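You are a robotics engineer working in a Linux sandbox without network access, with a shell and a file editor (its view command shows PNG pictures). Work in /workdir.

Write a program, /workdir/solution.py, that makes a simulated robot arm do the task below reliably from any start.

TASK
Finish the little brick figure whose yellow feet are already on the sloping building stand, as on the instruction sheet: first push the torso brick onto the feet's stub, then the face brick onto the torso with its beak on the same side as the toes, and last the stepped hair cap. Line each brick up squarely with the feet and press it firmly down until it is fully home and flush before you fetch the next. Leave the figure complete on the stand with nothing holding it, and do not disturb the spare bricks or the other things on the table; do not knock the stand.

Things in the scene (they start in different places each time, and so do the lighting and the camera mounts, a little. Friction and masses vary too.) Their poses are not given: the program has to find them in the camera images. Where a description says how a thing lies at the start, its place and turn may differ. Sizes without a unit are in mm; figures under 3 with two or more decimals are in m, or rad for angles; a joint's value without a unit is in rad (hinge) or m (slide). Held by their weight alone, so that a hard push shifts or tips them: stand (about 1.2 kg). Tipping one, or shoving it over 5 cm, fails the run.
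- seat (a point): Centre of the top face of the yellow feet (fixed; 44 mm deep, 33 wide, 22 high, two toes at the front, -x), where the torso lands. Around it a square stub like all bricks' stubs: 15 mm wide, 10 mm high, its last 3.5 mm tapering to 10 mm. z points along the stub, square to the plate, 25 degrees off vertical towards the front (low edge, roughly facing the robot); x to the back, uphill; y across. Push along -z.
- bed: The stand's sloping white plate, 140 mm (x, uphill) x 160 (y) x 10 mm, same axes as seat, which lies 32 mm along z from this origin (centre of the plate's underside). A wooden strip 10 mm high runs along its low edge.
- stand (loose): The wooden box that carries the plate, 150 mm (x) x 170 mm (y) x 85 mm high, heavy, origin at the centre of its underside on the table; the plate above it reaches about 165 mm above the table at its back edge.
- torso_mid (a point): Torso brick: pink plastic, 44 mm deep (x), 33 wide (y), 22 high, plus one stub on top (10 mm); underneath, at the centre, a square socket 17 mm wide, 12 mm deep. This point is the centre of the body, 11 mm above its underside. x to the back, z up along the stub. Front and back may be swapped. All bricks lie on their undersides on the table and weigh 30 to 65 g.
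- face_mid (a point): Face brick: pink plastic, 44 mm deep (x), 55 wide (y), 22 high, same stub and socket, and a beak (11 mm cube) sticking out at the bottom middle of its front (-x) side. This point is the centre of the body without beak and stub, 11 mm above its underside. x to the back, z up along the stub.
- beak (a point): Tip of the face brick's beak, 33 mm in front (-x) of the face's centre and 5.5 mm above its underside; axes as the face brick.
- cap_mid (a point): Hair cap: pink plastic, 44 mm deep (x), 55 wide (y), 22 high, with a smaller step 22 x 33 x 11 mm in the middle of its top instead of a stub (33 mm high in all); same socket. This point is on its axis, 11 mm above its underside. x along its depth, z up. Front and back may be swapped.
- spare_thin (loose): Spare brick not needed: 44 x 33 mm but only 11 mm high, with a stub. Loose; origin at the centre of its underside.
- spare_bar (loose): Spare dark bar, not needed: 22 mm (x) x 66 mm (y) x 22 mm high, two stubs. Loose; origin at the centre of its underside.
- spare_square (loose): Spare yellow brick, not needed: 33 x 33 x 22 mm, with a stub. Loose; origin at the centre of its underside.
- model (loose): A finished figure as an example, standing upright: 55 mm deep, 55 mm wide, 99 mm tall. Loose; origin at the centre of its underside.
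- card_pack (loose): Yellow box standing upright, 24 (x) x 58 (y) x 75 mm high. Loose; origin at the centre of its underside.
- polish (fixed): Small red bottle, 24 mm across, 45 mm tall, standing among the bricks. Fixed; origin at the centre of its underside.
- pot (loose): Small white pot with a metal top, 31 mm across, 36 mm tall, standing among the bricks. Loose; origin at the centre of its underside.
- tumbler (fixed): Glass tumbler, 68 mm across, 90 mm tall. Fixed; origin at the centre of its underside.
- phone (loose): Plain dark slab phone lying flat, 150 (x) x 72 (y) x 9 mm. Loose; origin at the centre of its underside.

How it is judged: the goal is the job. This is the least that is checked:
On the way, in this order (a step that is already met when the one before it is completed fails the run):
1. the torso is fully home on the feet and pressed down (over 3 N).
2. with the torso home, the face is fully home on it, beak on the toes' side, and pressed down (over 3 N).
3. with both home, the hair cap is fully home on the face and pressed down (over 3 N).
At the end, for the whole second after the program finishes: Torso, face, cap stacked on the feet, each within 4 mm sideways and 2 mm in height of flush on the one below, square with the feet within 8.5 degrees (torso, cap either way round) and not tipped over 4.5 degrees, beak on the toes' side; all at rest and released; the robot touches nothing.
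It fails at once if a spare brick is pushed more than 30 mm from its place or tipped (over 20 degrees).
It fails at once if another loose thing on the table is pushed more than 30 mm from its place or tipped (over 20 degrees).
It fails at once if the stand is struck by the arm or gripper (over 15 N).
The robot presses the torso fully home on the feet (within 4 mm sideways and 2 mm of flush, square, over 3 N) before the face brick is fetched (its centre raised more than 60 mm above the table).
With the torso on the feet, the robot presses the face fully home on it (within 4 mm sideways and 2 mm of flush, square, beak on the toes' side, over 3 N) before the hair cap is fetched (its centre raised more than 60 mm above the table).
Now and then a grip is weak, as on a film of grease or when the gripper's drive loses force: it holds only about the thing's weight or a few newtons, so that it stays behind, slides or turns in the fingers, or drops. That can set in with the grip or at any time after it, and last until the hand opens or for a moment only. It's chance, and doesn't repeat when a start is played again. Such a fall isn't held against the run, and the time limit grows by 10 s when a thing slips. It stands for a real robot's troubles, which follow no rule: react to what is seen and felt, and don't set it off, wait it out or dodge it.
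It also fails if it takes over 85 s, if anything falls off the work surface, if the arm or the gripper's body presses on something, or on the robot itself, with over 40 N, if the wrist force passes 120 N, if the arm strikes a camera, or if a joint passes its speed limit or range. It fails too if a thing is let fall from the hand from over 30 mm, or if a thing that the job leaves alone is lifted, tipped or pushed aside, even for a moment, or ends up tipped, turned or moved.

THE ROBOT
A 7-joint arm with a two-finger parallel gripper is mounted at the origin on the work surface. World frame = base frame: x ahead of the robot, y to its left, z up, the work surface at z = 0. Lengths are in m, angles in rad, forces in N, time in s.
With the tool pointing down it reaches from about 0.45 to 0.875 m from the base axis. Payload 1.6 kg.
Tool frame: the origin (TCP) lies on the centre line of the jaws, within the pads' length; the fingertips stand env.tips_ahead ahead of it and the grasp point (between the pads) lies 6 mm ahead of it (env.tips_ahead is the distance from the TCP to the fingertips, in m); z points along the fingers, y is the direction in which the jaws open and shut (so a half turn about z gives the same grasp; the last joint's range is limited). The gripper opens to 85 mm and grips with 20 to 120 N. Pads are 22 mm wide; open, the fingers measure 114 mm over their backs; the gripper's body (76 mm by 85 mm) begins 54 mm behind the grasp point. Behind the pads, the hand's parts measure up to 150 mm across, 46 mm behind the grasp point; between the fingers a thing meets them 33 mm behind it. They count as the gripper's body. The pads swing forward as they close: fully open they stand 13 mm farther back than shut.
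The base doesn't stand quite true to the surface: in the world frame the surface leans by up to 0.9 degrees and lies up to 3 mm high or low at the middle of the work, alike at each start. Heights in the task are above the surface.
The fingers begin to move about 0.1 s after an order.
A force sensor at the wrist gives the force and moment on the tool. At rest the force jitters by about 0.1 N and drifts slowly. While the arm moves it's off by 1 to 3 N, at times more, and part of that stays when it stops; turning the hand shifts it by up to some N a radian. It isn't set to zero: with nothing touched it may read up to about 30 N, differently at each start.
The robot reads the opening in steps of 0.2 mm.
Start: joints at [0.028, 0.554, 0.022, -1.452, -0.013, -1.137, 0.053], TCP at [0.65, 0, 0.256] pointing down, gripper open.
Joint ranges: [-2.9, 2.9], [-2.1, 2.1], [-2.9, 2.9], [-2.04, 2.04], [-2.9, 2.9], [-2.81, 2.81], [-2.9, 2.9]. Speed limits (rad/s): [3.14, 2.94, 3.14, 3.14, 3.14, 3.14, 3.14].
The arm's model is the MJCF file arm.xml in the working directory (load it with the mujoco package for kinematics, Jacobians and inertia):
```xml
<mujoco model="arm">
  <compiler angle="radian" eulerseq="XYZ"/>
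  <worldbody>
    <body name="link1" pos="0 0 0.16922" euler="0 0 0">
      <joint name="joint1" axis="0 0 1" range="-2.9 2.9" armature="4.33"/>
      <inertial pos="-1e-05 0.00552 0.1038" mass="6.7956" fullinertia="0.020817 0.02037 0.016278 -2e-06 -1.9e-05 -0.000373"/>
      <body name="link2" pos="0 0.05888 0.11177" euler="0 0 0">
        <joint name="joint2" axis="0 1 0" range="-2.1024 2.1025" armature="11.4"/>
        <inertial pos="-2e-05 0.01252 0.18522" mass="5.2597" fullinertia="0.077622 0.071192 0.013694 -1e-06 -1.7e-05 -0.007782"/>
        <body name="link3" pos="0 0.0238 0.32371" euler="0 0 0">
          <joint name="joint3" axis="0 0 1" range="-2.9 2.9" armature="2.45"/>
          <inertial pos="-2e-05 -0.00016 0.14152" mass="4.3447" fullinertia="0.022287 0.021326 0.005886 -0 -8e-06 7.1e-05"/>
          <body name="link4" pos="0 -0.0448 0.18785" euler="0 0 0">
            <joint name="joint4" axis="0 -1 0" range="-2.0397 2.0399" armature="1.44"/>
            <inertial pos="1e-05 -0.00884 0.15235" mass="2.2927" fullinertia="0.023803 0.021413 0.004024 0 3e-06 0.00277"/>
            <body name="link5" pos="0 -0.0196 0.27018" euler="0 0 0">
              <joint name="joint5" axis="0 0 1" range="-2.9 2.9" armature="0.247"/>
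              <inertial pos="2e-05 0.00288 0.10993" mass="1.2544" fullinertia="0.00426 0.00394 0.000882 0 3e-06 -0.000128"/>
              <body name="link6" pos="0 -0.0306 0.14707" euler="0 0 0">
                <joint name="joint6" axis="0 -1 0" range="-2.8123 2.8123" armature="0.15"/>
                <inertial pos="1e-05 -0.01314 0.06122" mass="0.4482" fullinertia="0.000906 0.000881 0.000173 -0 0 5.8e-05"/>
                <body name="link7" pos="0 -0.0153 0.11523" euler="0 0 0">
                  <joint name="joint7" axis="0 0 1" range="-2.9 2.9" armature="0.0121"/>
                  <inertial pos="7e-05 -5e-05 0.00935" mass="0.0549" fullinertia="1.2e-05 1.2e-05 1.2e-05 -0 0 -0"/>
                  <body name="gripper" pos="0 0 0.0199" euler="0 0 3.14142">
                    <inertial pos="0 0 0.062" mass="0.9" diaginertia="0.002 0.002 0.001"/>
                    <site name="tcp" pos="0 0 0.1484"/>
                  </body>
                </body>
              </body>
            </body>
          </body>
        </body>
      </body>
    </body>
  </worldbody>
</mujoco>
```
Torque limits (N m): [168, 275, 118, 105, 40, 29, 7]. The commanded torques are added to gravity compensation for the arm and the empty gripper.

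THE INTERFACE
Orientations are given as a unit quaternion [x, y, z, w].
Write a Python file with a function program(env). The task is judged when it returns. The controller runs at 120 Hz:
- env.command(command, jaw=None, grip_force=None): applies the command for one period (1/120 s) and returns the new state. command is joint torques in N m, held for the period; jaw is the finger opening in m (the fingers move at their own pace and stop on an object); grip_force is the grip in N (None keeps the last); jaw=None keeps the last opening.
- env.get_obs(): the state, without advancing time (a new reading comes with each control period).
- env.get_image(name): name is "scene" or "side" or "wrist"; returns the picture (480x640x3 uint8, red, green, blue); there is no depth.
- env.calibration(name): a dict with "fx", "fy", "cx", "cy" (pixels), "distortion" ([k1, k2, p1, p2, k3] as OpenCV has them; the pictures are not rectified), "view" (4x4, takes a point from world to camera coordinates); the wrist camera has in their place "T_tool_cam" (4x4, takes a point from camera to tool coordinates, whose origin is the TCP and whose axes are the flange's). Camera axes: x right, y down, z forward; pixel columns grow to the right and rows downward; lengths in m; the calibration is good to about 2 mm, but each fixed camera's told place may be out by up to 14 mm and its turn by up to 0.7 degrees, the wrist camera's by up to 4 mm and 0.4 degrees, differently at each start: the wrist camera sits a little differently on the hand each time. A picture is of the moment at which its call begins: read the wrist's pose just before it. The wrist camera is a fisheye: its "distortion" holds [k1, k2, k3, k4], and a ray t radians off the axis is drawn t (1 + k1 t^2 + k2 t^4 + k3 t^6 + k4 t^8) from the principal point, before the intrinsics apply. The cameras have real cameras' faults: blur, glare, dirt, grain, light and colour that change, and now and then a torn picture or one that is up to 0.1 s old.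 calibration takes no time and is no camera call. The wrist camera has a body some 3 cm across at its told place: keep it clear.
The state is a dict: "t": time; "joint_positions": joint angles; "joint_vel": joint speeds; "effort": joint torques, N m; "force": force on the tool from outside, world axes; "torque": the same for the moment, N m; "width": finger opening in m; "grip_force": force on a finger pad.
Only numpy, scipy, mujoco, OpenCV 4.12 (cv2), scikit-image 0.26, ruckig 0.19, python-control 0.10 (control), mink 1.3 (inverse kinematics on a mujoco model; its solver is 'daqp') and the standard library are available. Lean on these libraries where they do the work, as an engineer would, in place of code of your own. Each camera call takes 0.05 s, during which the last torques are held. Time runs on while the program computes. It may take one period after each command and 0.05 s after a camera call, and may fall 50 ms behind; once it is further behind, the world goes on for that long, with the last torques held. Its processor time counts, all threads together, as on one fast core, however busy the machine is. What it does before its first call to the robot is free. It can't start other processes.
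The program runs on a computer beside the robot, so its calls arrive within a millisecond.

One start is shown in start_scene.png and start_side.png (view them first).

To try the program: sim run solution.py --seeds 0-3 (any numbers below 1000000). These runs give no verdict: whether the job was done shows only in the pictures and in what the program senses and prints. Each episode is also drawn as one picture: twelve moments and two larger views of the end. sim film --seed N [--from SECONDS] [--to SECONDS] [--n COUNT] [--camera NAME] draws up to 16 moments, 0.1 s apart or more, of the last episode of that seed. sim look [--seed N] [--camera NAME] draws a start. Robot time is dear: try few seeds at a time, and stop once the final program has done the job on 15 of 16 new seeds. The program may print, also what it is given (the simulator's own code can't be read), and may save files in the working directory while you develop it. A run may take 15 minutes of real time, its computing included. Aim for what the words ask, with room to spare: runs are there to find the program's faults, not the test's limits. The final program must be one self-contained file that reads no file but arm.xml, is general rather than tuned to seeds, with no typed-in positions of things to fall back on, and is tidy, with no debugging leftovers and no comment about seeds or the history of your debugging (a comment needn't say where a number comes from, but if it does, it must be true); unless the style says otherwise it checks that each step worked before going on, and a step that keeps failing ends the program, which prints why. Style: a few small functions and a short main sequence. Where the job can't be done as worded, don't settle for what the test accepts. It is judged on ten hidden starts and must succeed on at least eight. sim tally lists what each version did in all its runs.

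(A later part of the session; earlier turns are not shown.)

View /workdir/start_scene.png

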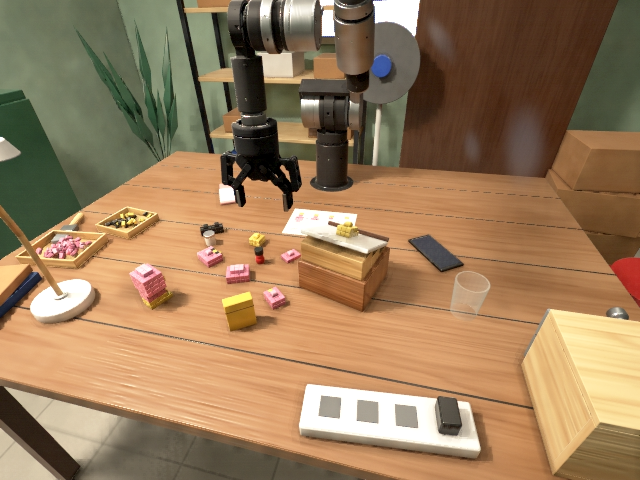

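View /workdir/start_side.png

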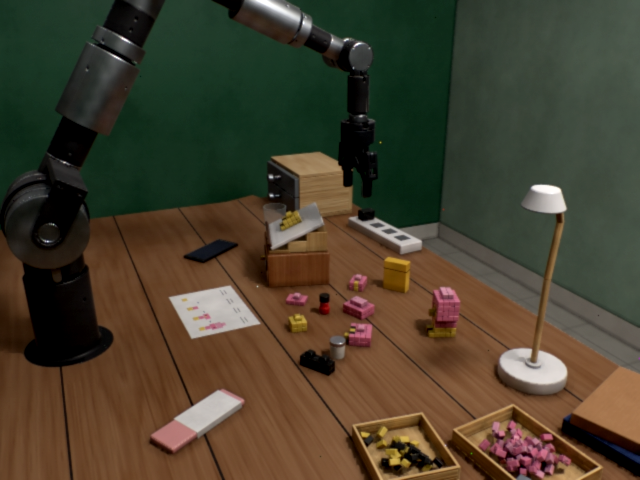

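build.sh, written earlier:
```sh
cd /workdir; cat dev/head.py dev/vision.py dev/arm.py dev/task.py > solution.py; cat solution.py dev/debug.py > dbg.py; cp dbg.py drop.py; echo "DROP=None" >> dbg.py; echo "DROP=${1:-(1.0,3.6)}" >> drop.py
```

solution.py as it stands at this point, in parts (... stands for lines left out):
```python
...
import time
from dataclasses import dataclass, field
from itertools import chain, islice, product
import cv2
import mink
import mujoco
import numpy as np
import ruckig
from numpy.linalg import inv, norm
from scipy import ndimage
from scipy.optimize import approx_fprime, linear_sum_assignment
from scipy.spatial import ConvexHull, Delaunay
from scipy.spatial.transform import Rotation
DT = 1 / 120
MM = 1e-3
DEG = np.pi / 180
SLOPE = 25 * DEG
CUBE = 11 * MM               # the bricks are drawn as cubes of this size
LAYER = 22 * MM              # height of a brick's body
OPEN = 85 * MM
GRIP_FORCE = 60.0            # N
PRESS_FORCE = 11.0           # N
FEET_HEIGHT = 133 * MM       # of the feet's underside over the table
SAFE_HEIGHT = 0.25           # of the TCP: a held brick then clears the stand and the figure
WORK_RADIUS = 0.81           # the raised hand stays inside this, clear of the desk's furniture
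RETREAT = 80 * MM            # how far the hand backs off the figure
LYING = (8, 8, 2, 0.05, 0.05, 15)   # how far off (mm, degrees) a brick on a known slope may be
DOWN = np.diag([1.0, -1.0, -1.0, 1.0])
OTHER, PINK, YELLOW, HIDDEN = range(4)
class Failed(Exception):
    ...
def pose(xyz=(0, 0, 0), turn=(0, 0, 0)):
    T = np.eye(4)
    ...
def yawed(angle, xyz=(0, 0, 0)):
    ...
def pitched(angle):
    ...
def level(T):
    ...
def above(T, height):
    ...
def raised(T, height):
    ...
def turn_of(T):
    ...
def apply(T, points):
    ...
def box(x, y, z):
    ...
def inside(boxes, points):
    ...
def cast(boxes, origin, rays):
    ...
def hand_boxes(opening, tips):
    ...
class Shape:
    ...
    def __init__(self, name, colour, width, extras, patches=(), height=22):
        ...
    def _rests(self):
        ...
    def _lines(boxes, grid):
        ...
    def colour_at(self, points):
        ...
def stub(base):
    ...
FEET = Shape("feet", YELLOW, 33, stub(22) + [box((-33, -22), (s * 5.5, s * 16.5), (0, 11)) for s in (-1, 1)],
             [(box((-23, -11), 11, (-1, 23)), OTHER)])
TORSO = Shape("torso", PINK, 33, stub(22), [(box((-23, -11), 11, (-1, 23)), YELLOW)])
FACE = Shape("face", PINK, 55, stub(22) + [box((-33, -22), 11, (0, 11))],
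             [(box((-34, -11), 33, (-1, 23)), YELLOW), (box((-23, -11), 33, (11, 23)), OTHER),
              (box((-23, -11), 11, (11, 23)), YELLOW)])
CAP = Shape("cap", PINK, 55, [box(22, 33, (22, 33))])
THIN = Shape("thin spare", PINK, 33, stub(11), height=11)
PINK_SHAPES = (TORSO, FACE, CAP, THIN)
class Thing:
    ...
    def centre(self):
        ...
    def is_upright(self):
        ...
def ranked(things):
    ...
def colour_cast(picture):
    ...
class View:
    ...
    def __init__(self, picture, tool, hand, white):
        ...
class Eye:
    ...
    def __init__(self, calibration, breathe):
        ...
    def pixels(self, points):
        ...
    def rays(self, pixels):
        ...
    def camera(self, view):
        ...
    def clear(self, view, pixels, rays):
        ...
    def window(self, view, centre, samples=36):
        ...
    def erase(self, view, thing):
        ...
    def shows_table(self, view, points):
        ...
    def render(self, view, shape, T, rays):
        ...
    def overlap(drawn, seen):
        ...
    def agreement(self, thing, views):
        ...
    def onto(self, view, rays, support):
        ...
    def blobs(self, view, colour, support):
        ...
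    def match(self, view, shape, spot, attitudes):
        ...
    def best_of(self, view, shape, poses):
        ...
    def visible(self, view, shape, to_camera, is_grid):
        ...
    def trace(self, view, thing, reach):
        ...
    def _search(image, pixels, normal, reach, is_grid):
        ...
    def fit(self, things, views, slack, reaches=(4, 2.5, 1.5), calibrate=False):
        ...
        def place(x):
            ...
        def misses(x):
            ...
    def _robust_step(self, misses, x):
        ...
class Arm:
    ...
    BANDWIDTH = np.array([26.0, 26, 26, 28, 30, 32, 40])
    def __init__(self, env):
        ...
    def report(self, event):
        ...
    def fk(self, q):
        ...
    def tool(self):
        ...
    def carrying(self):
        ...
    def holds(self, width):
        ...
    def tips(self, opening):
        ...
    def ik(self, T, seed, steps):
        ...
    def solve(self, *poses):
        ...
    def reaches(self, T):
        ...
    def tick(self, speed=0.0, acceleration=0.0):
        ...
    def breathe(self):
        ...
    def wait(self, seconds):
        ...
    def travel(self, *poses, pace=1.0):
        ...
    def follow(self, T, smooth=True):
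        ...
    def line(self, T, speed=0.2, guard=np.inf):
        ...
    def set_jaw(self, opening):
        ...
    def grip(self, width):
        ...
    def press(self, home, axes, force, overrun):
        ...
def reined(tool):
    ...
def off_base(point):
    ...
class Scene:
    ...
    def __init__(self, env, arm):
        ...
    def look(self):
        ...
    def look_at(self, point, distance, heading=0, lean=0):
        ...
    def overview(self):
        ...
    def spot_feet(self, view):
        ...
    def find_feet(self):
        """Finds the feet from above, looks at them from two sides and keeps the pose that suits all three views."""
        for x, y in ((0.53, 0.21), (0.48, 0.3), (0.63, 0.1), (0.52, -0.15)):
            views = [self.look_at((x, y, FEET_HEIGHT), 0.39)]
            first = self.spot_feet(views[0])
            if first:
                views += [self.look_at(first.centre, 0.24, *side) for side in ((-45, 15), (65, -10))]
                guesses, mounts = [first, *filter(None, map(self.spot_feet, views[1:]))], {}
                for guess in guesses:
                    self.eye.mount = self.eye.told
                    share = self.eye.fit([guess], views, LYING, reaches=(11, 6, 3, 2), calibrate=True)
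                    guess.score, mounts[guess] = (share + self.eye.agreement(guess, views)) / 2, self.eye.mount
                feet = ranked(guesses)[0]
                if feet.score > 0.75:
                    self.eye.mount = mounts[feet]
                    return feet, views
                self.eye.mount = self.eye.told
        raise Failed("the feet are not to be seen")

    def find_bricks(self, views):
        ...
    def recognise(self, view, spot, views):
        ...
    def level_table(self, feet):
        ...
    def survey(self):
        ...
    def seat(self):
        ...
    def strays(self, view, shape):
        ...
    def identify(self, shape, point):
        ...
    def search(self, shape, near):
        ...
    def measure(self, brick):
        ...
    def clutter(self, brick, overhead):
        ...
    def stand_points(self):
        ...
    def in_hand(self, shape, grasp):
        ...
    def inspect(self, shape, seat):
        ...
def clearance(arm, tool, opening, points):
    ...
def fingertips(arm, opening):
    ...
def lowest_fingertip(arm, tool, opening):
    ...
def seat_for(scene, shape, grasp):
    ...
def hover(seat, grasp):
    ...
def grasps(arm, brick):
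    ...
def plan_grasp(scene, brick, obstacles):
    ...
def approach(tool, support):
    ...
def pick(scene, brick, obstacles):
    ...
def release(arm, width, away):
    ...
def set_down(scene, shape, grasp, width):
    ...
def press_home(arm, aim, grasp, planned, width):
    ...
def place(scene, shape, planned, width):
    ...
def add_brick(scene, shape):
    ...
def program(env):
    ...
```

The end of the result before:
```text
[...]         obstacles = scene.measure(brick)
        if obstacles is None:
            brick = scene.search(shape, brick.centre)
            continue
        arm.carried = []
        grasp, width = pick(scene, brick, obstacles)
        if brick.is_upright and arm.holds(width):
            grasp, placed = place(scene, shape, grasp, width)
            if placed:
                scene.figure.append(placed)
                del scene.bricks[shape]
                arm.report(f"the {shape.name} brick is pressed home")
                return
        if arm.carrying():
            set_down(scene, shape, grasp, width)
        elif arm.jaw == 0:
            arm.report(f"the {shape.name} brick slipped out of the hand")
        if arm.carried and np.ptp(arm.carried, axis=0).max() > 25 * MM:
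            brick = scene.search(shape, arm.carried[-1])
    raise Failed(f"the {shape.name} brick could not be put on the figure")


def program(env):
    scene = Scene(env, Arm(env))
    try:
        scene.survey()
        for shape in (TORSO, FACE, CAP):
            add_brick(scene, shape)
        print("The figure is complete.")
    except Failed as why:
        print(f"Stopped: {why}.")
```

```bash
cd /workdir && sed -i 's/feet.score > 0.75/feet.score > 0.72/' dev/task.py && sh dev/build.sh && awk 'length>120{print FNR}' solution.py; sed -n 336,600p solution.py
```

```bash
cd /workdir && sed -n 600,852p solution.py
```

```bash
cd /workdir && sim run solution.py --seeds 102
```

```text
        for thing in things:
            drawn = self.render(view, shape, thing.T, rays)[0]
            if (drawn == shape.colour).any() and (seen == shape.colour).any():
                shift = ground[seen == shape.colour].mean(0) - ground[drawn == shape.colour].mean(0)
                thing.T = pose(spot[:3, :3] @ shift) @ thing.T
                thing.score = self.overlap(self.render(view, shape, thing.T, rays)[0], seen)
        return ranked(things)

    def best_of(self, view, shape, poses):
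        """Whichever of some nearby poses of a brick best explains the view."""
        rays, seen = self.window(view, np.mean([raised(T, CUBE)[:3, 3] for T in poses], axis=0))
        return max(poses, key=lambda T: self.overlap(self.render(view, shape, T, rays)[0], seen))

    def visible(self, view, shape, to_camera, is_grid):
        """The outline or grid samples that show in a view: model points, pixels and (outward) normals."""
        points, along = (shape.grid if is_grid else shape.edges).swapaxes(0, 1)
        origin, scale = inv(to_camera)[:3, 3], self.K[0, 0] / norm(to_camera[:3, 3])
        pixels = self.pixels(apply(to_camera, points))
        normal = (self.pixels(apply(to_camera, points + along * MM)) - pixels) @ [[0, 1], [-1, 0]]
        length = norm(normal, axis=1)
        normal /= length[:, None] + 1e-9
        keep = (length > 0.35 * scale * MM) & (cast(shape.boxes, origin, points - origin) > 0.998)
        depths = []
        for side in (-1, 1):
            beside = pixels + side * normal * 1.5 * MM * scale
            rays = self.rays(beside)
            keep &= self.clear(view, beside, rays)
            keep &= shape.colour_at(points + is_grid * side * np.cross(along, [0, 0, MM])) == shape.colour
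            depths.append(cast(shape.boxes, origin, rays @ to_camera[:3, :3]))
        if is_grid:
            keep &= (np.maximum(*depths) < np.inf) & (abs(np.minimum(*depths) - norm(points - origin, axis=1)) < 3 * MM)
        else:
            keep &= np.isinf(depths[0]) != np.isinf(depths[1])
            normal[np.isinf(depths[0])] *= -1
        return points[keep], pixels[keep], normal[keep]

    def trace(self, view, thing, reach):
        """Finds the brick's outline and grid within `reach` (m) of where they should be.

        Rows: model point (3), normal in the picture (2), offset along it, its error in pixels.
        The grid repeats, so it is used only when the reach is short.
        """
        to_camera, rows = inv(self.camera(view)) @ thing.T, [np.zeros((0, 7))]
        scale, fine = self.K[0, 0] / norm(to_camera[:3, 3]), reach < 4.5 * MM
        outline = (view.excess if fine else view.tint)[thing.shape.colour]
        for image, is_grid in [(outline, False)] + [(view.shade, True)] * fine:
            points, pixels, normal = self.visible(view, thing.shape, to_camera, is_grid)
            if len(points):
                shift, found = self._search(image, pixels, normal, reach * scale, is_grid)
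                inset, error = (0, 0.5) if is_grid else (0.3, 1.0)  # outlines show slightly inside the brick
                offset = (pixels * normal).sum(1) + shift + inset
                rows.append(np.c_[points, normal, offset, np.full(len(points), error)][found])
        self.breathe()
        return np.vstack(rows)

    @staticmethod
    def _search(image, pixels, normal, reach, is_grid):
        """Shift along each normal to a dark grid line, or to where the brick's colour ends."""
        count = int(2 * max(reach, 1.5))
        steps = np.arange(-count - 5, count + 6) / 2
        spots = (pixels[:, None, None] + steps[:, None, None] * normal[:, None, None]
                 + np.array([[-1], [0], [1]]) * (normal @ [[0, 1], [-1, 0]])[:, None, None])
        p = ndimage.map_coordinates(image, [spots[..., 1], spots[..., 0]], order=1, mode="nearest").mean(2)
        if is_grid:
            response, least = np.minimum(p[:, :-8], p[:, 8:]) - p[:, 4:-4], 0.015
            curve = p[:, 1:-7] + p[:, 7:-1] - 2 * p[:, 4:-4]
        else:
            response, least = p[:, 2:-6] - p[:, 6:-2], 0.035
            curve = response
        row, peak = np.arange(len(p)), np.where(response > least, curve, -np.inf)[:, 1:-1].argmax(1) + 1
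        a, b, c = (curve[row, peak + i] for i in (-1, 0, 1))
        found = (response[row, peak] > least) & (b >= a) & (b >= c)
        return steps[peak + 4] + 0.25 * (c - a) / np.maximum(2 * b - a - c, 1e-6), found

    def fit(self, things, views, slack, reaches=(4, 2.5, 1.5), calibrate=False):
        """Moves the things (and the camera mount, to calibrate) onto their traced lines.

        `slack` is how far each may be off, in mm and degrees along the axes of its support.
        There is one round of tracing and solving for each of the `reaches` (mm).
        Returns the share of the traced points that then agree.
        """
        pivots = [pose(thing.centre, turn_of(thing.support)) for thing in things]
        starts = [inv(pivot) @ thing.T for pivot, thing in zip(pivots, things)]
        units = np.repeat([MM, DEG], 3)
        mount_units, offset = units * np.repeat([2.5, 0.3], 3), inv(self.told) @ self.mount
        x = np.zeros(6 * len(things))
        if calibrate:
            x = np.r_[x, np.r_[offset[:3, 3], turn_of(offset)] / mount_units]

        def place(x):
            for thing, pivot, start, move in zip(things, pivots, starts, x.reshape(-1, 6) * units * slack):
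                thing.T = pivot @ pose(move[:3], move[3:]) @ start
            if calibrate:
                self.mount = self.told @ pose(*np.split(x[-6:] * mount_units, 2))

        def misses(x):
            place(x)
            self.breathe()
            to_camera = inv(self.mount)
            points = np.vstack([apply(to_camera @ base @ thing.T, r[:, :3]) for base, thing, r in traces])
            return ((self.pixels(points) * rows[:, 3:5]).sum(1) - rows[:, 5]) / rows[:, 6]

        for reach in reaches:
            traces = [(inv(view.tool), thing, self.trace(view, thing, reach * MM))
                      for view, thing in product(views, things)]
            rows = np.vstack([r for _, _, r in traces])
            if len(rows) < 8:
                return 0.0
            x = self._robust_step(misses, x)
        return np.mean(abs(misses(x)) < 1.2)

    def _robust_step(self, misses, x):
        """One Gauss-Newton step that discounts outliers; x is in standard deviations about zero."""
        J, r = approx_fprime(x, misses, 1e-4), misses(x)
        weights = trust = np.full(len(r), 0.15)  # neighbouring points share their errors
        for scale in np.geomspace(8, 1, 12):
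            step = -np.linalg.solve((J.T * weights) @ J + np.eye(len(x)), J.T @ (weights * r) + x)
            weights = trust / (1 + ((r + J @ step) / scale) ** 2)
            self.breathe()
        return x + step


# ---------------------------------------------------------------- arm

class Arm:
    """Joint-space servo with free moves, straight moves and a force-guided press."""

    BANDWIDTH = np.array([26.0, 26, 26, 28, 30, 32, 40])

    def __init__(self, env):
        self.env = env
        self.model = mujoco.MjModel.from_xml_path("arm.xml")
        self.model.jnt_range[:] += [0.03, -0.03]
        self.data = mujoco.MjData(self.model)
        self.config = mink.Configuration(self.model)
        self.limits = [mink.ConfigurationLimit(self.model)]
        self.tcp_task = mink.FrameTask("tcp", "site", 1.0, 0.3)
        self.elbow_task = mink.PostureTask(self.model, cost=[0, 0, 1, 0, 0, 0, 0])
        self.obs = env.get_obs()
        self.q, self.speed = self.obs["joint_positions"].copy(), np.zeros(7)
        self.integral, self.force = np.zeros(7), np.array(self.obs["force"])
        self.jaw = OPEN
        self.carried = []      # the TCP's path while something is between the jaws
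        self.ticked = time.process_time()

    def report(self, event):
        print(f"{self.obs['t']:5.1f} s: {event}")

    def fk(self, q):
        self.data.qpos[:] = q
        mujoco.mj_kinematics(self.model, self.data)
        T = pose(self.data.site_xpos[0])
        T[:3, :3] = self.data.site_xmat[0].reshape(3, 3)
        return T

    def tool(self):
        return self.fk(self.obs["joint_positions"])

    def carrying(self):
        return self.jaw == 0 and self.obs["width"] > 5 * MM

    def holds(self, width):
        return self.jaw == 0 and abs(self.obs["width"] - width) < 3.5 * MM

    def tips(self, opening):
        """How far the fingertips stand ahead of the TCP: they swing back as they open."""
        return self.env.tips_ahead - 13 * MM * (max(opening, 0) / OPEN) ** 2.6

    def ik(self, T, seed, steps):
        """Joint angles for a tool pose, with joint 3 kept as in `seed`."""
        self.config.update(seed)
        self.tcp_task.set_target(mink.SE3.from_matrix(T))
        self.elbow_task.set_target(seed)
        for _ in range(steps):
            step = mink.solve_ik(self.config, [self.tcp_task, self.elbow_task], 1.0, "daqp", 1e-6, limits=self.limits)
            self.config.integrate_inplace(step / max(1, abs(step).max() / 0.4), 1.0)
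            if abs(step).max() < 1e-4:
                break
        return self.config.q.copy()

    def solve(self, *poses):
        """Joint angles for the first pose from which all the poses are in reach, or None.

        Close to the base the elbow has to swing aside (joint 3) to stay in its range.
        """
        last = poses[-1]
        bearing = np.arctan2(last[1, 3], last[0, 3])
        roll = (bearing - np.arctan2(last[0, 1], -last[1, 1]) + np.pi) % (2 * np.pi) - np.pi
        for swing in sorted(np.arange(-1.5, 1.6, 0.25), key=abs):
            q = np.array([bearing, 0.5, swing, -1.5, 0, -1.1, np.clip(roll, -2.8, 2.8)])
            for T in reversed(poses):
                q = self.ik(T, q, 14)
                self.breathe()
                miss = inv(T) @ self.fk(q)
                spare = self.model.jnt_range[:, 1] - abs(q)
                if norm(miss[:3, 3]) > 0.2 * MM or norm(turn_of(miss)) > 0.2 * DEG or spare.min() < 0.02 or q[5] > -0.2:
                    break
            else:
                return q
        return None

    def reaches(self, T):
        """Whether a nearby tool pose can be reached without changing posture."""
        return norm(inv(T) @ self.fk(self.ik(T, self.q, 14)) - np.eye(4)) < 3e-3

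    def tick(self, speed=0.0, acceleration=0.0):
        """One control period towards the joint target self.q."""
        q, w = self.obs["joint_positions"], self.BANDWIDTH
        error = self.q - q
        self.integral += w ** 3 / 6 * error * DT
        wanted = acceleration + w ** 2 * error + 1.6 * w * (speed - self.obs["joint_vel"]) + self.integral
        self.data.qpos[:] = q
        mujoco.mj_forward(self.model, self.data)
        torque = np.zeros(7)
        mujoco.mj_mulM(self.model, self.data, torque, wanted)
        self.obs = self.env.command(torque, jaw=self.jaw, grip_force=GRIP_FORCE)
        self.force += 0.4 * (self.obs["force"] - self.force)
        if self.carrying():
            self.carried.append(self.data.site_xpos[0].copy())
        self.speed = np.zeros(7) + speed
        self.ticked = time.process_time()

    def breathe(self):
        """Keeps the servo running during long computations."""
        if time.process_time() - self.ticked > 0.7 * DT:
            self.tick()

    def wait(self, seconds):
        for _ in range(round(seconds / DT)):
            self.tick()

    def travel(self, *poses, pace=1.0):
        """Free move to the first pose, in a posture that also reaches the others.

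        The path in joint space is bent upwards so that the tool arches instead of sagging.
        """
        start, goal = self.q, self.solve(*poses)
        if goal is None:
            raise Failed(f"{np.round(poses[-1][:3, 3], 3)} is out of reach")
        halfway = (start + goal) / 2
        middle, a, b = self.fk(halfway), self.fk(start)[:3, 3], self.fk(goal)[:3, 3]
        height = max(middle[2, 3], (a[2] + b[2]) / 2 + 0.05 * norm(b - a))
        chord, bend = goal - start, 4 * (self.ik(above(middle, height), halfway, 14) - halfway)
        rate = np.maximum(abs(chord) + 0.5 * abs(bend), 1e-3)
        plan, path = ruckig.InputParameter(1), ruckig.Trajectory(1)
        plan.current_position, plan.target_position = [0.0], [1.0]
        plan.max_velocity, plan.max_acceleration, plan.max_jerk = (
            [(np.repeat(limit, [4, 3]) / rate).min() * pace ** order]
            for order, limit in enumerate(([1.1, 2.0], [2.5, 6.0], [15.0, 40.0]), 1))
        ruckig.Ruckig(1).calculate(plan, path)
        for t in np.arange(0, path.duration + DT, DT):
            (s,), (ds,), (dds,) = path.at_time(t)
            self.q, tangent = start + s * chord + s * (1 - s) * bend, chord + (1 - 2 * s) * bend
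            self.tick(tangent * ds, tangent * dds - 2 * bend * ds ** 2)

    def follow(self, T, smooth=True):
        q = self.ik(T, self.q, 2)
        speed = np.clip((q - self.q) / DT, -2.2, 2.2)
        self.q = self.q + speed * DT
        self.tick(speed, np.clip((speed - self.speed) / DT, -8, 8) if smooth else 0.0)

    def line(self, T, speed=0.2, guard=np.inf):
        """Straight move; stops and returns False if the wrist force changes by over `guard`."""
        start, rest = self.fk(self.q), self.force.copy()
        move = inv(start) @ T
```

```text
        move = inv(start) @ T
        shift, turn = move[:3, 3], turn_of(move)
        seconds = max(1.5 * norm(shift) / speed, 3 * np.sqrt(norm(shift) / speed / 8), 1.5 * norm(turn), 0.2)
        for s in np.linspace(0, 1, round(seconds / DT))[1:]:
            s = s ** 3 * (10 - 15 * s + 6 * s ** 2)
            self.follow(start @ pose(s * shift, s * turn))
            if norm(self.force - rest) > guard:
                self.q = self.obs["joint_positions"].copy()
                return False
        return True

    def set_jaw(self, opening):
        """Moves the fingers and waits until they have stopped."""
        self.jaw = opening
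        self.wait(0.2)
        for _ in range(25):
            before = self.obs["width"]
            self.wait(0.07)
            if abs(self.obs["width"] - before) < 0.3 * MM:
                break

    def grip(self, width):
        """Shuts the jaws, backing off as the pads swing forward; lets go again unless they stop at `width`."""
        start, rest, back = self.fk(self.q), self.force.copy(), 0.0
        opening, self.jaw = self.jaw, 0.0
        for _ in range(round(0.55 / DT)):
            push = -start[:3, 2] @ (self.force - rest)
            back += np.clip(1.5 * (push - 2), 0, 20) * MM * DT
            self.follow(raised(start, -back), smooth=False)
        if not self.holds(width):
            self.set_jaw(opening)
        return self.holds(width)

    def press(self, home, axes, force, overrun):
        """Lowers the tool along -z of `axes` towards `home`, giving way sideways, until it
        has held `force`, then eases off. Returns its height over `home` and whether it held."""
        R = axes[:3, :3]
        self.wait(0.15)
        rest, held = self.force.copy(), 0.0
        offset = R.T @ (self.fk(self.q) - home)[:3, 3]
        for _ in range(round(4 / DT)):
            felt = R.T @ (self.force - rest)
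            sideways = felt[:2] - np.clip(felt[:2], -1.5, 1.5)
            fastest = np.clip(4 * abs(offset[2]), 7 * MM, 18 * MM)
            offset[:2] = np.clip(offset[:2] + np.clip(1.5 * sideways, -10, 10) * MM * DT, -5 * MM, 5 * MM)
            offset[2] -= fastest * np.clip(1 - felt[2] / force, -1, 1) * DT
            self.follow(pose(R @ offset) @ home, smooth=False)
            held = held + DT if felt[2] > 0.75 * force else 0.0
            if held > 0.4 or offset[2] < -overrun:
                break
        height = R[:, 2] @ (self.tool() - home)[:3, 3]
        for _ in range(round(0.5 / DT)):
            if R[:, 2] @ (self.force - rest) < 3:
                break
            offset[2] += 5 * MM * DT
            self.follow(pose(R @ offset) @ home, smooth=False)
        return height, held > 0.4


# ---------------------------------------------------------------- the scene

def reined(tool):
    """The tool pose, drawn towards the base if the hand or its camera would pass the working radius."""
    outline = apply(tool, np.array([[90, 11, -118], [0, 75, -40], [0, -75, -40], [-40, 0, -150]]) * MM)
    excess = max(0, norm(outline[:, :2], axis=1).max() - WORK_RADIUS)
    return pose(-excess * np.r_[tool[:2, 3], 0] / norm(tool[:2, 3])) @ tool


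def off_base(point):
    """The point, moved out from the base if the camera could not be aimed at it from every side."""
    return np.r_[point[:2] * max(1, 0.5 / norm(point[:2])), point[2]]


class Scene:
    """What the camera has found out: the table, the loose bricks and the figure so far."""

    def __init__(self, env, arm):
        self.env, self.arm = env, arm
        self.eye = Eye(env.calibration("wrist"), arm.breathe)
        self.table, self.white = np.eye(4), None
        self.views, self.bricks, self.figure = [], {}, []
        self.bumps = []        # points where the fingers have met something
        self.clearings = []    # places on the table where a brick has lain, with their obstacles

    def look(self):
        """The median of three pictures with the arm at rest, which hides grain and tears."""
        arm, pictures = self.arm, []
        arm.wait(0.25)
        tool = arm.tool()
        for _ in range(3):
            pictures.append(self.env.get_image("wrist"))
            arm.obs = self.env.get_obs()
            arm.wait(2 * DT)
        a, b, c = pictures
        picture, width = np.maximum(np.minimum(a, b), np.minimum(np.maximum(a, b), c)), arm.obs["width"]
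        self.white = self.white or colour_cast(picture)
        view = View(picture, tool, hand_boxes(width, arm.tips(width)), self.white)
        arm.tick()
        return view

    def look_at(self, point, distance, heading=0, lean=0):
        """Looks at a point, the hand turned by `heading` and leaning its camera out by `lean` degrees."""
        spot = apply(self.eye.mount, np.array([0, -0.05 * distance, distance]))
        self.arm.travel(reined(yawed(heading * DEG, point) @ pitched(lean * DEG) @ DOWN @ pose(-spot)))
        return self.look()

    def overview(self):
        """Views of the working area from three sides, taken as they are asked for."""
        for heading, lean, distance in ((60, 10, 0.44), (0, -10, 0.48), (-60, 10, 0.46)):
            yield self.look_at((0.54, -0.14, 0), distance, heading, lean)

    def spot_feet(self, view):
        """The best match for the feet in one view, or None."""
        slopes = [yawed(a * DEG) @ pitched(-SLOPE) for a in range(-70, 71, 10)]
        spots = self.eye.blobs(view, YELLOW, pose((0, 0, FEET_HEIGHT)))
        found = ranked(self.eye.match(view, FEET, spot, slopes)[0] for spot in spots)
        return found[0] if found and found[0].score > 0.55 else None

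    def find_feet(self):
        """Finds the feet from above, looks at them from two sides and keeps the pose that suits all three views."""
        for x, y in ((0.53, 0.21), (0.48, 0.3), (0.63, 0.1), (0.52, -0.15)):
            views = [self.look_at((x, y, FEET_HEIGHT), 0.39)]
            first = self.spot_feet(views[0])
            if first:
                views += [self.look_at(first.centre, 0.24, *side) for side in ((-45, 15), (65, -10))]
                guesses, mounts = [first, *filter(None, map(self.spot_feet, views[1:]))], {}
                for guess in guesses:
                    self.eye.mount = self.eye.told
                    share = self.eye.fit([guess], views, LYING, reaches=(11, 6, 3, 2), calibrate=True)
                    guess.score, mounts[guess] = (share + self.eye.agreement(guess, views)) / 2, self.eye.mount
                feet = ranked(guesses)[0]
                if feet.score > 0.72:
                    self.eye.mount = mounts[feet]
                    return feet, views
                self.eye.mount = self.eye.told
        raise Failed("the feet are not to be seen")

    def find_bricks(self, views):
        """The upright pink bricks, each kind given to one patch so that the whole fits best."""
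        places, found = [], {}
        for view in views:
            for spot in self.eye.blobs(view, PINK, self.table):
                row = next((i for i, place in enumerate(places) if norm((place - spot)[:2, 3]) < 30 * MM), len(places))
                if row == len(places):
                    places.append(spot)
                if 0.38 < norm(spot[:2, 3]) < 0.9 and all(t.score < 0.88 for (i, _), t in found.items() if i == row):
                    for guess in self.recognise(view, spot, views):
                        key = row, PINK_SHAPES.index(guess.shape)
                        found[key] = ranked([guess, found.get(key, guess)])[0]
        scores = np.zeros((len(places), len(PINK_SHAPES)))
        for key, thing in found.items():
            scores[key] = max(0, thing.score - 0.65)
        chosen = zip(*linear_sum_assignment(scores, maximize=True))
        return {found[key].shape: found[key] for key in chosen if scores[key] > 0}

    def recognise(self, view, spot, views):
        """The kinds of upright brick that a patch in one view may be, fitted and scored in all the views."""
        guesses = ranked(self.eye.match(view, shape, spot, shape.upright)[0] for shape in PINK_SHAPES)
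        guesses = [guess for guess in guesses if guess.score > max(0.6, guesses[0].score - 0.18)]
        for guess in guesses:
            self.eye.fit([guess], views, LYING, reaches=(6, 3))
            guess.score = self.eye.agreement(guess, views)
        return guesses

    def level_table(self, feet):
        """Fits the table's plane to the bricks, and stands them and the feet squarely on it."""
        spots = np.array([brick.T[:3, 3] for brick in self.bricks.values()])
        spots = spots[abs(spots[:, 2] - np.sort(spots[:, 2])[len(spots) // 2]) < 3.5 * MM]
        spread = spots - spots.mean(0)
        rise = np.linalg.lstsq(np.r_[spread[:, :2], 0.05 * np.eye(2)], np.r_[spread[:, 2], 0, 0])[0]
        self.table = pose(spots.mean(0), np.clip([rise[1], -rise[0], 0], -0.9 * DEG, 0.9 * DEG))
        for brick in self.bricks.values():
            brick.T = self.table @ above(level(inv(self.table) @ brick.T), 0)
            brick.support = self.table
        feet.T[:3, :3] = (self.table @ level(feet.T) @ pitched(-SLOPE))[:3, :3]

    def survey(self):
        """Finds the feet and the bricks, and from them the camera's mount and the table's plane."""
        feet, feet_views = self.find_feet()
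        self.table = pose((0, 0, feet.T[2, 3] - FEET_HEIGHT))
        self.views = feet_views[:1] + list(self.overview())
        self.bricks = self.find_bricks(self.views[::-1])
        if not self.bricks:
            raise Failed("no bricks are to be seen")
        things, views = [feet, *self.bricks.values()], self.views + feet_views[1:]
        self.eye.fit(things, views, LYING, reaches=(6, 3, 2), calibrate=True)
        self.level_table(feet)
        if self.eye.fit(things, views, (4, 4, 1, 0.05, 0.05, 5), reaches=(3, 1.5), calibrate=True) < 0.7:
            raise Failed("the camera could not be calibrated")
        self.figure = [feet]

    def seat(self):
        """Where the next brick's underside belongs: on the top brick's stub, square with the feet."""
        feet, top = self.figure[0].T, self.figure[-1].T
        x, y, _ = (inv(feet) @ top)[:3, 3]
        return feet @ pose((x, y, LAYER * len(self.figure)))

    def strays(self, view, shape):
        """Ways in which the brick may lie in this view, on the table, the plate or the figure; best first."""
        for other in self.figure + [brick for brick in self.bricks.values() if brick.shape is not shape]:
            self.eye.erase(view, other)
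        found = []
        for support, extent in ((self.table, 0.45), (self.figure[0].T, 80 * MM)):
            for spot in self.eye.blobs(view, PINK, support):
                if abs((inv(support) @ spot)[:2, 3]).max() < extent and norm(spot[:2, 3]) > 0.3:
                    found += self.eye.match(view, shape, spot, shape.any_way_up)
        for height, heading in product((0, 10 * MM), (0, np.pi)):
            perch = raised(self.seat(), height)
            found.append(Thing(shape, perch @ yawed(heading), perch))
            found[-1].score = self.eye.agreement(found[-1], [view])
        return [thing for thing in ranked(found) if thing.score > 0.55]

    def identify(self, shape, point):
        """Looks at a point from the side away from the figure and settles how the brick lies there, if it does."""
        x, y, _ = point - self.figure[-1].centre
        away = np.clip(np.arctan2(y, x) / DEG, -60, 60)
        views, guesses = [], []
        for turn, lean in ((-55, 15), (0, -5), (55, 15)):
            views.append(self.look_at(off_base(point), 0.39, away + turn, lean))
            guesses += [guess for guess in self.strays(views[-1], shape) if norm(guess.centre - point) < 45 * MM][:20]
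        for guess in guesses:
            guess.score = self.eye.agreement(guess, views)
        guesses = ranked(guesses)[:6]
        for guess in guesses:
            self.eye.fit([guess], views, (4, 4, 0.5, 0.5, 0.5, 10), reaches=(4, 2))
            guess.score, guess.seen_in = self.eye.agreement(guess, views) + 0.015 * guess.is_upright, views
        return next((guess for guess in ranked(guesses) if guess.score > 0.7), None)

    def search(self, shape, near):
        """Looks for a brick that has gone astray: first round the point `near`, then everywhere."""
        self.arm.report(f"looking for the {shape.name} brick")
        self.arm.jaw = OPEN
        stand = self.figure[0].centre
        places = ((off_base(near * [1, 1, 0]), 0.48), (stand, 0.34, -60, 10), (stand, 0.34, 60, 10))
        nearby = (self.look_at(*place) for place in places)
        for view in chain(islice(nearby, 1), self.overview(), nearby):
            guesses = self.strays(view, shape)
            brick = guesses and guesses[0].score > 0.72 and self.identify(shape, guesses[0].centre)
            if brick:
                self.bricks[shape] = brick
                return brick
        raise Failed(f"the {shape.name} brick is nowhere to be seen")

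    def measure(self, brick):
        """Refines a brick's pose from straight above. Returns what stands round it, or None if it is gone."""
        z, self.arm.jaw = brick.centre[2], OPEN
        overhead = yawed(np.arctan2(brick.T[1, 0], brick.T[0, 0]) if brick.T[0, 0] > 0.5 else 0, brick.centre) @ DOWN
        self.arm.travel(reined(above(overhead, max(SAFE_HEIGHT, z + 0.13))), overhead @ pose((0, 0, -0.1)))
        view = self.look()
        slack = (3, 3, 1, 2, 2, 5) if brick.seen_in else (5, 5, 0.3, 0.05, 0.05, 8)
        self.eye.fit([brick], [view] + brick.seen_in, slack, reaches=(8, 4, 2))
        for placed in self.figure:
            self.eye.erase(view, placed)
```

```text
seed 102: ran (53.63 s, 0.1 s of it while the program computed)
  peaks (forces smoothed over 0.04 s; joint_speed as a share of its limit): {'wrist_N': 15.45, 'joint_speed': 0.61}
  printed:
     20.8 s: the brick stopped high: gripping afresh
     24.1 s: the torso brick is pressed home
     36.2 s: the brick slid in the fingers: gripping afresh
     39.6 s: the face brick is pressed home
     52.3 s: the cap brick is pressed home
    The figure is complete.
seed 102 drawn, picture: /workdir/pics/film_48_102.png
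1 run
```

View /workdir/pics/film_48_102.png

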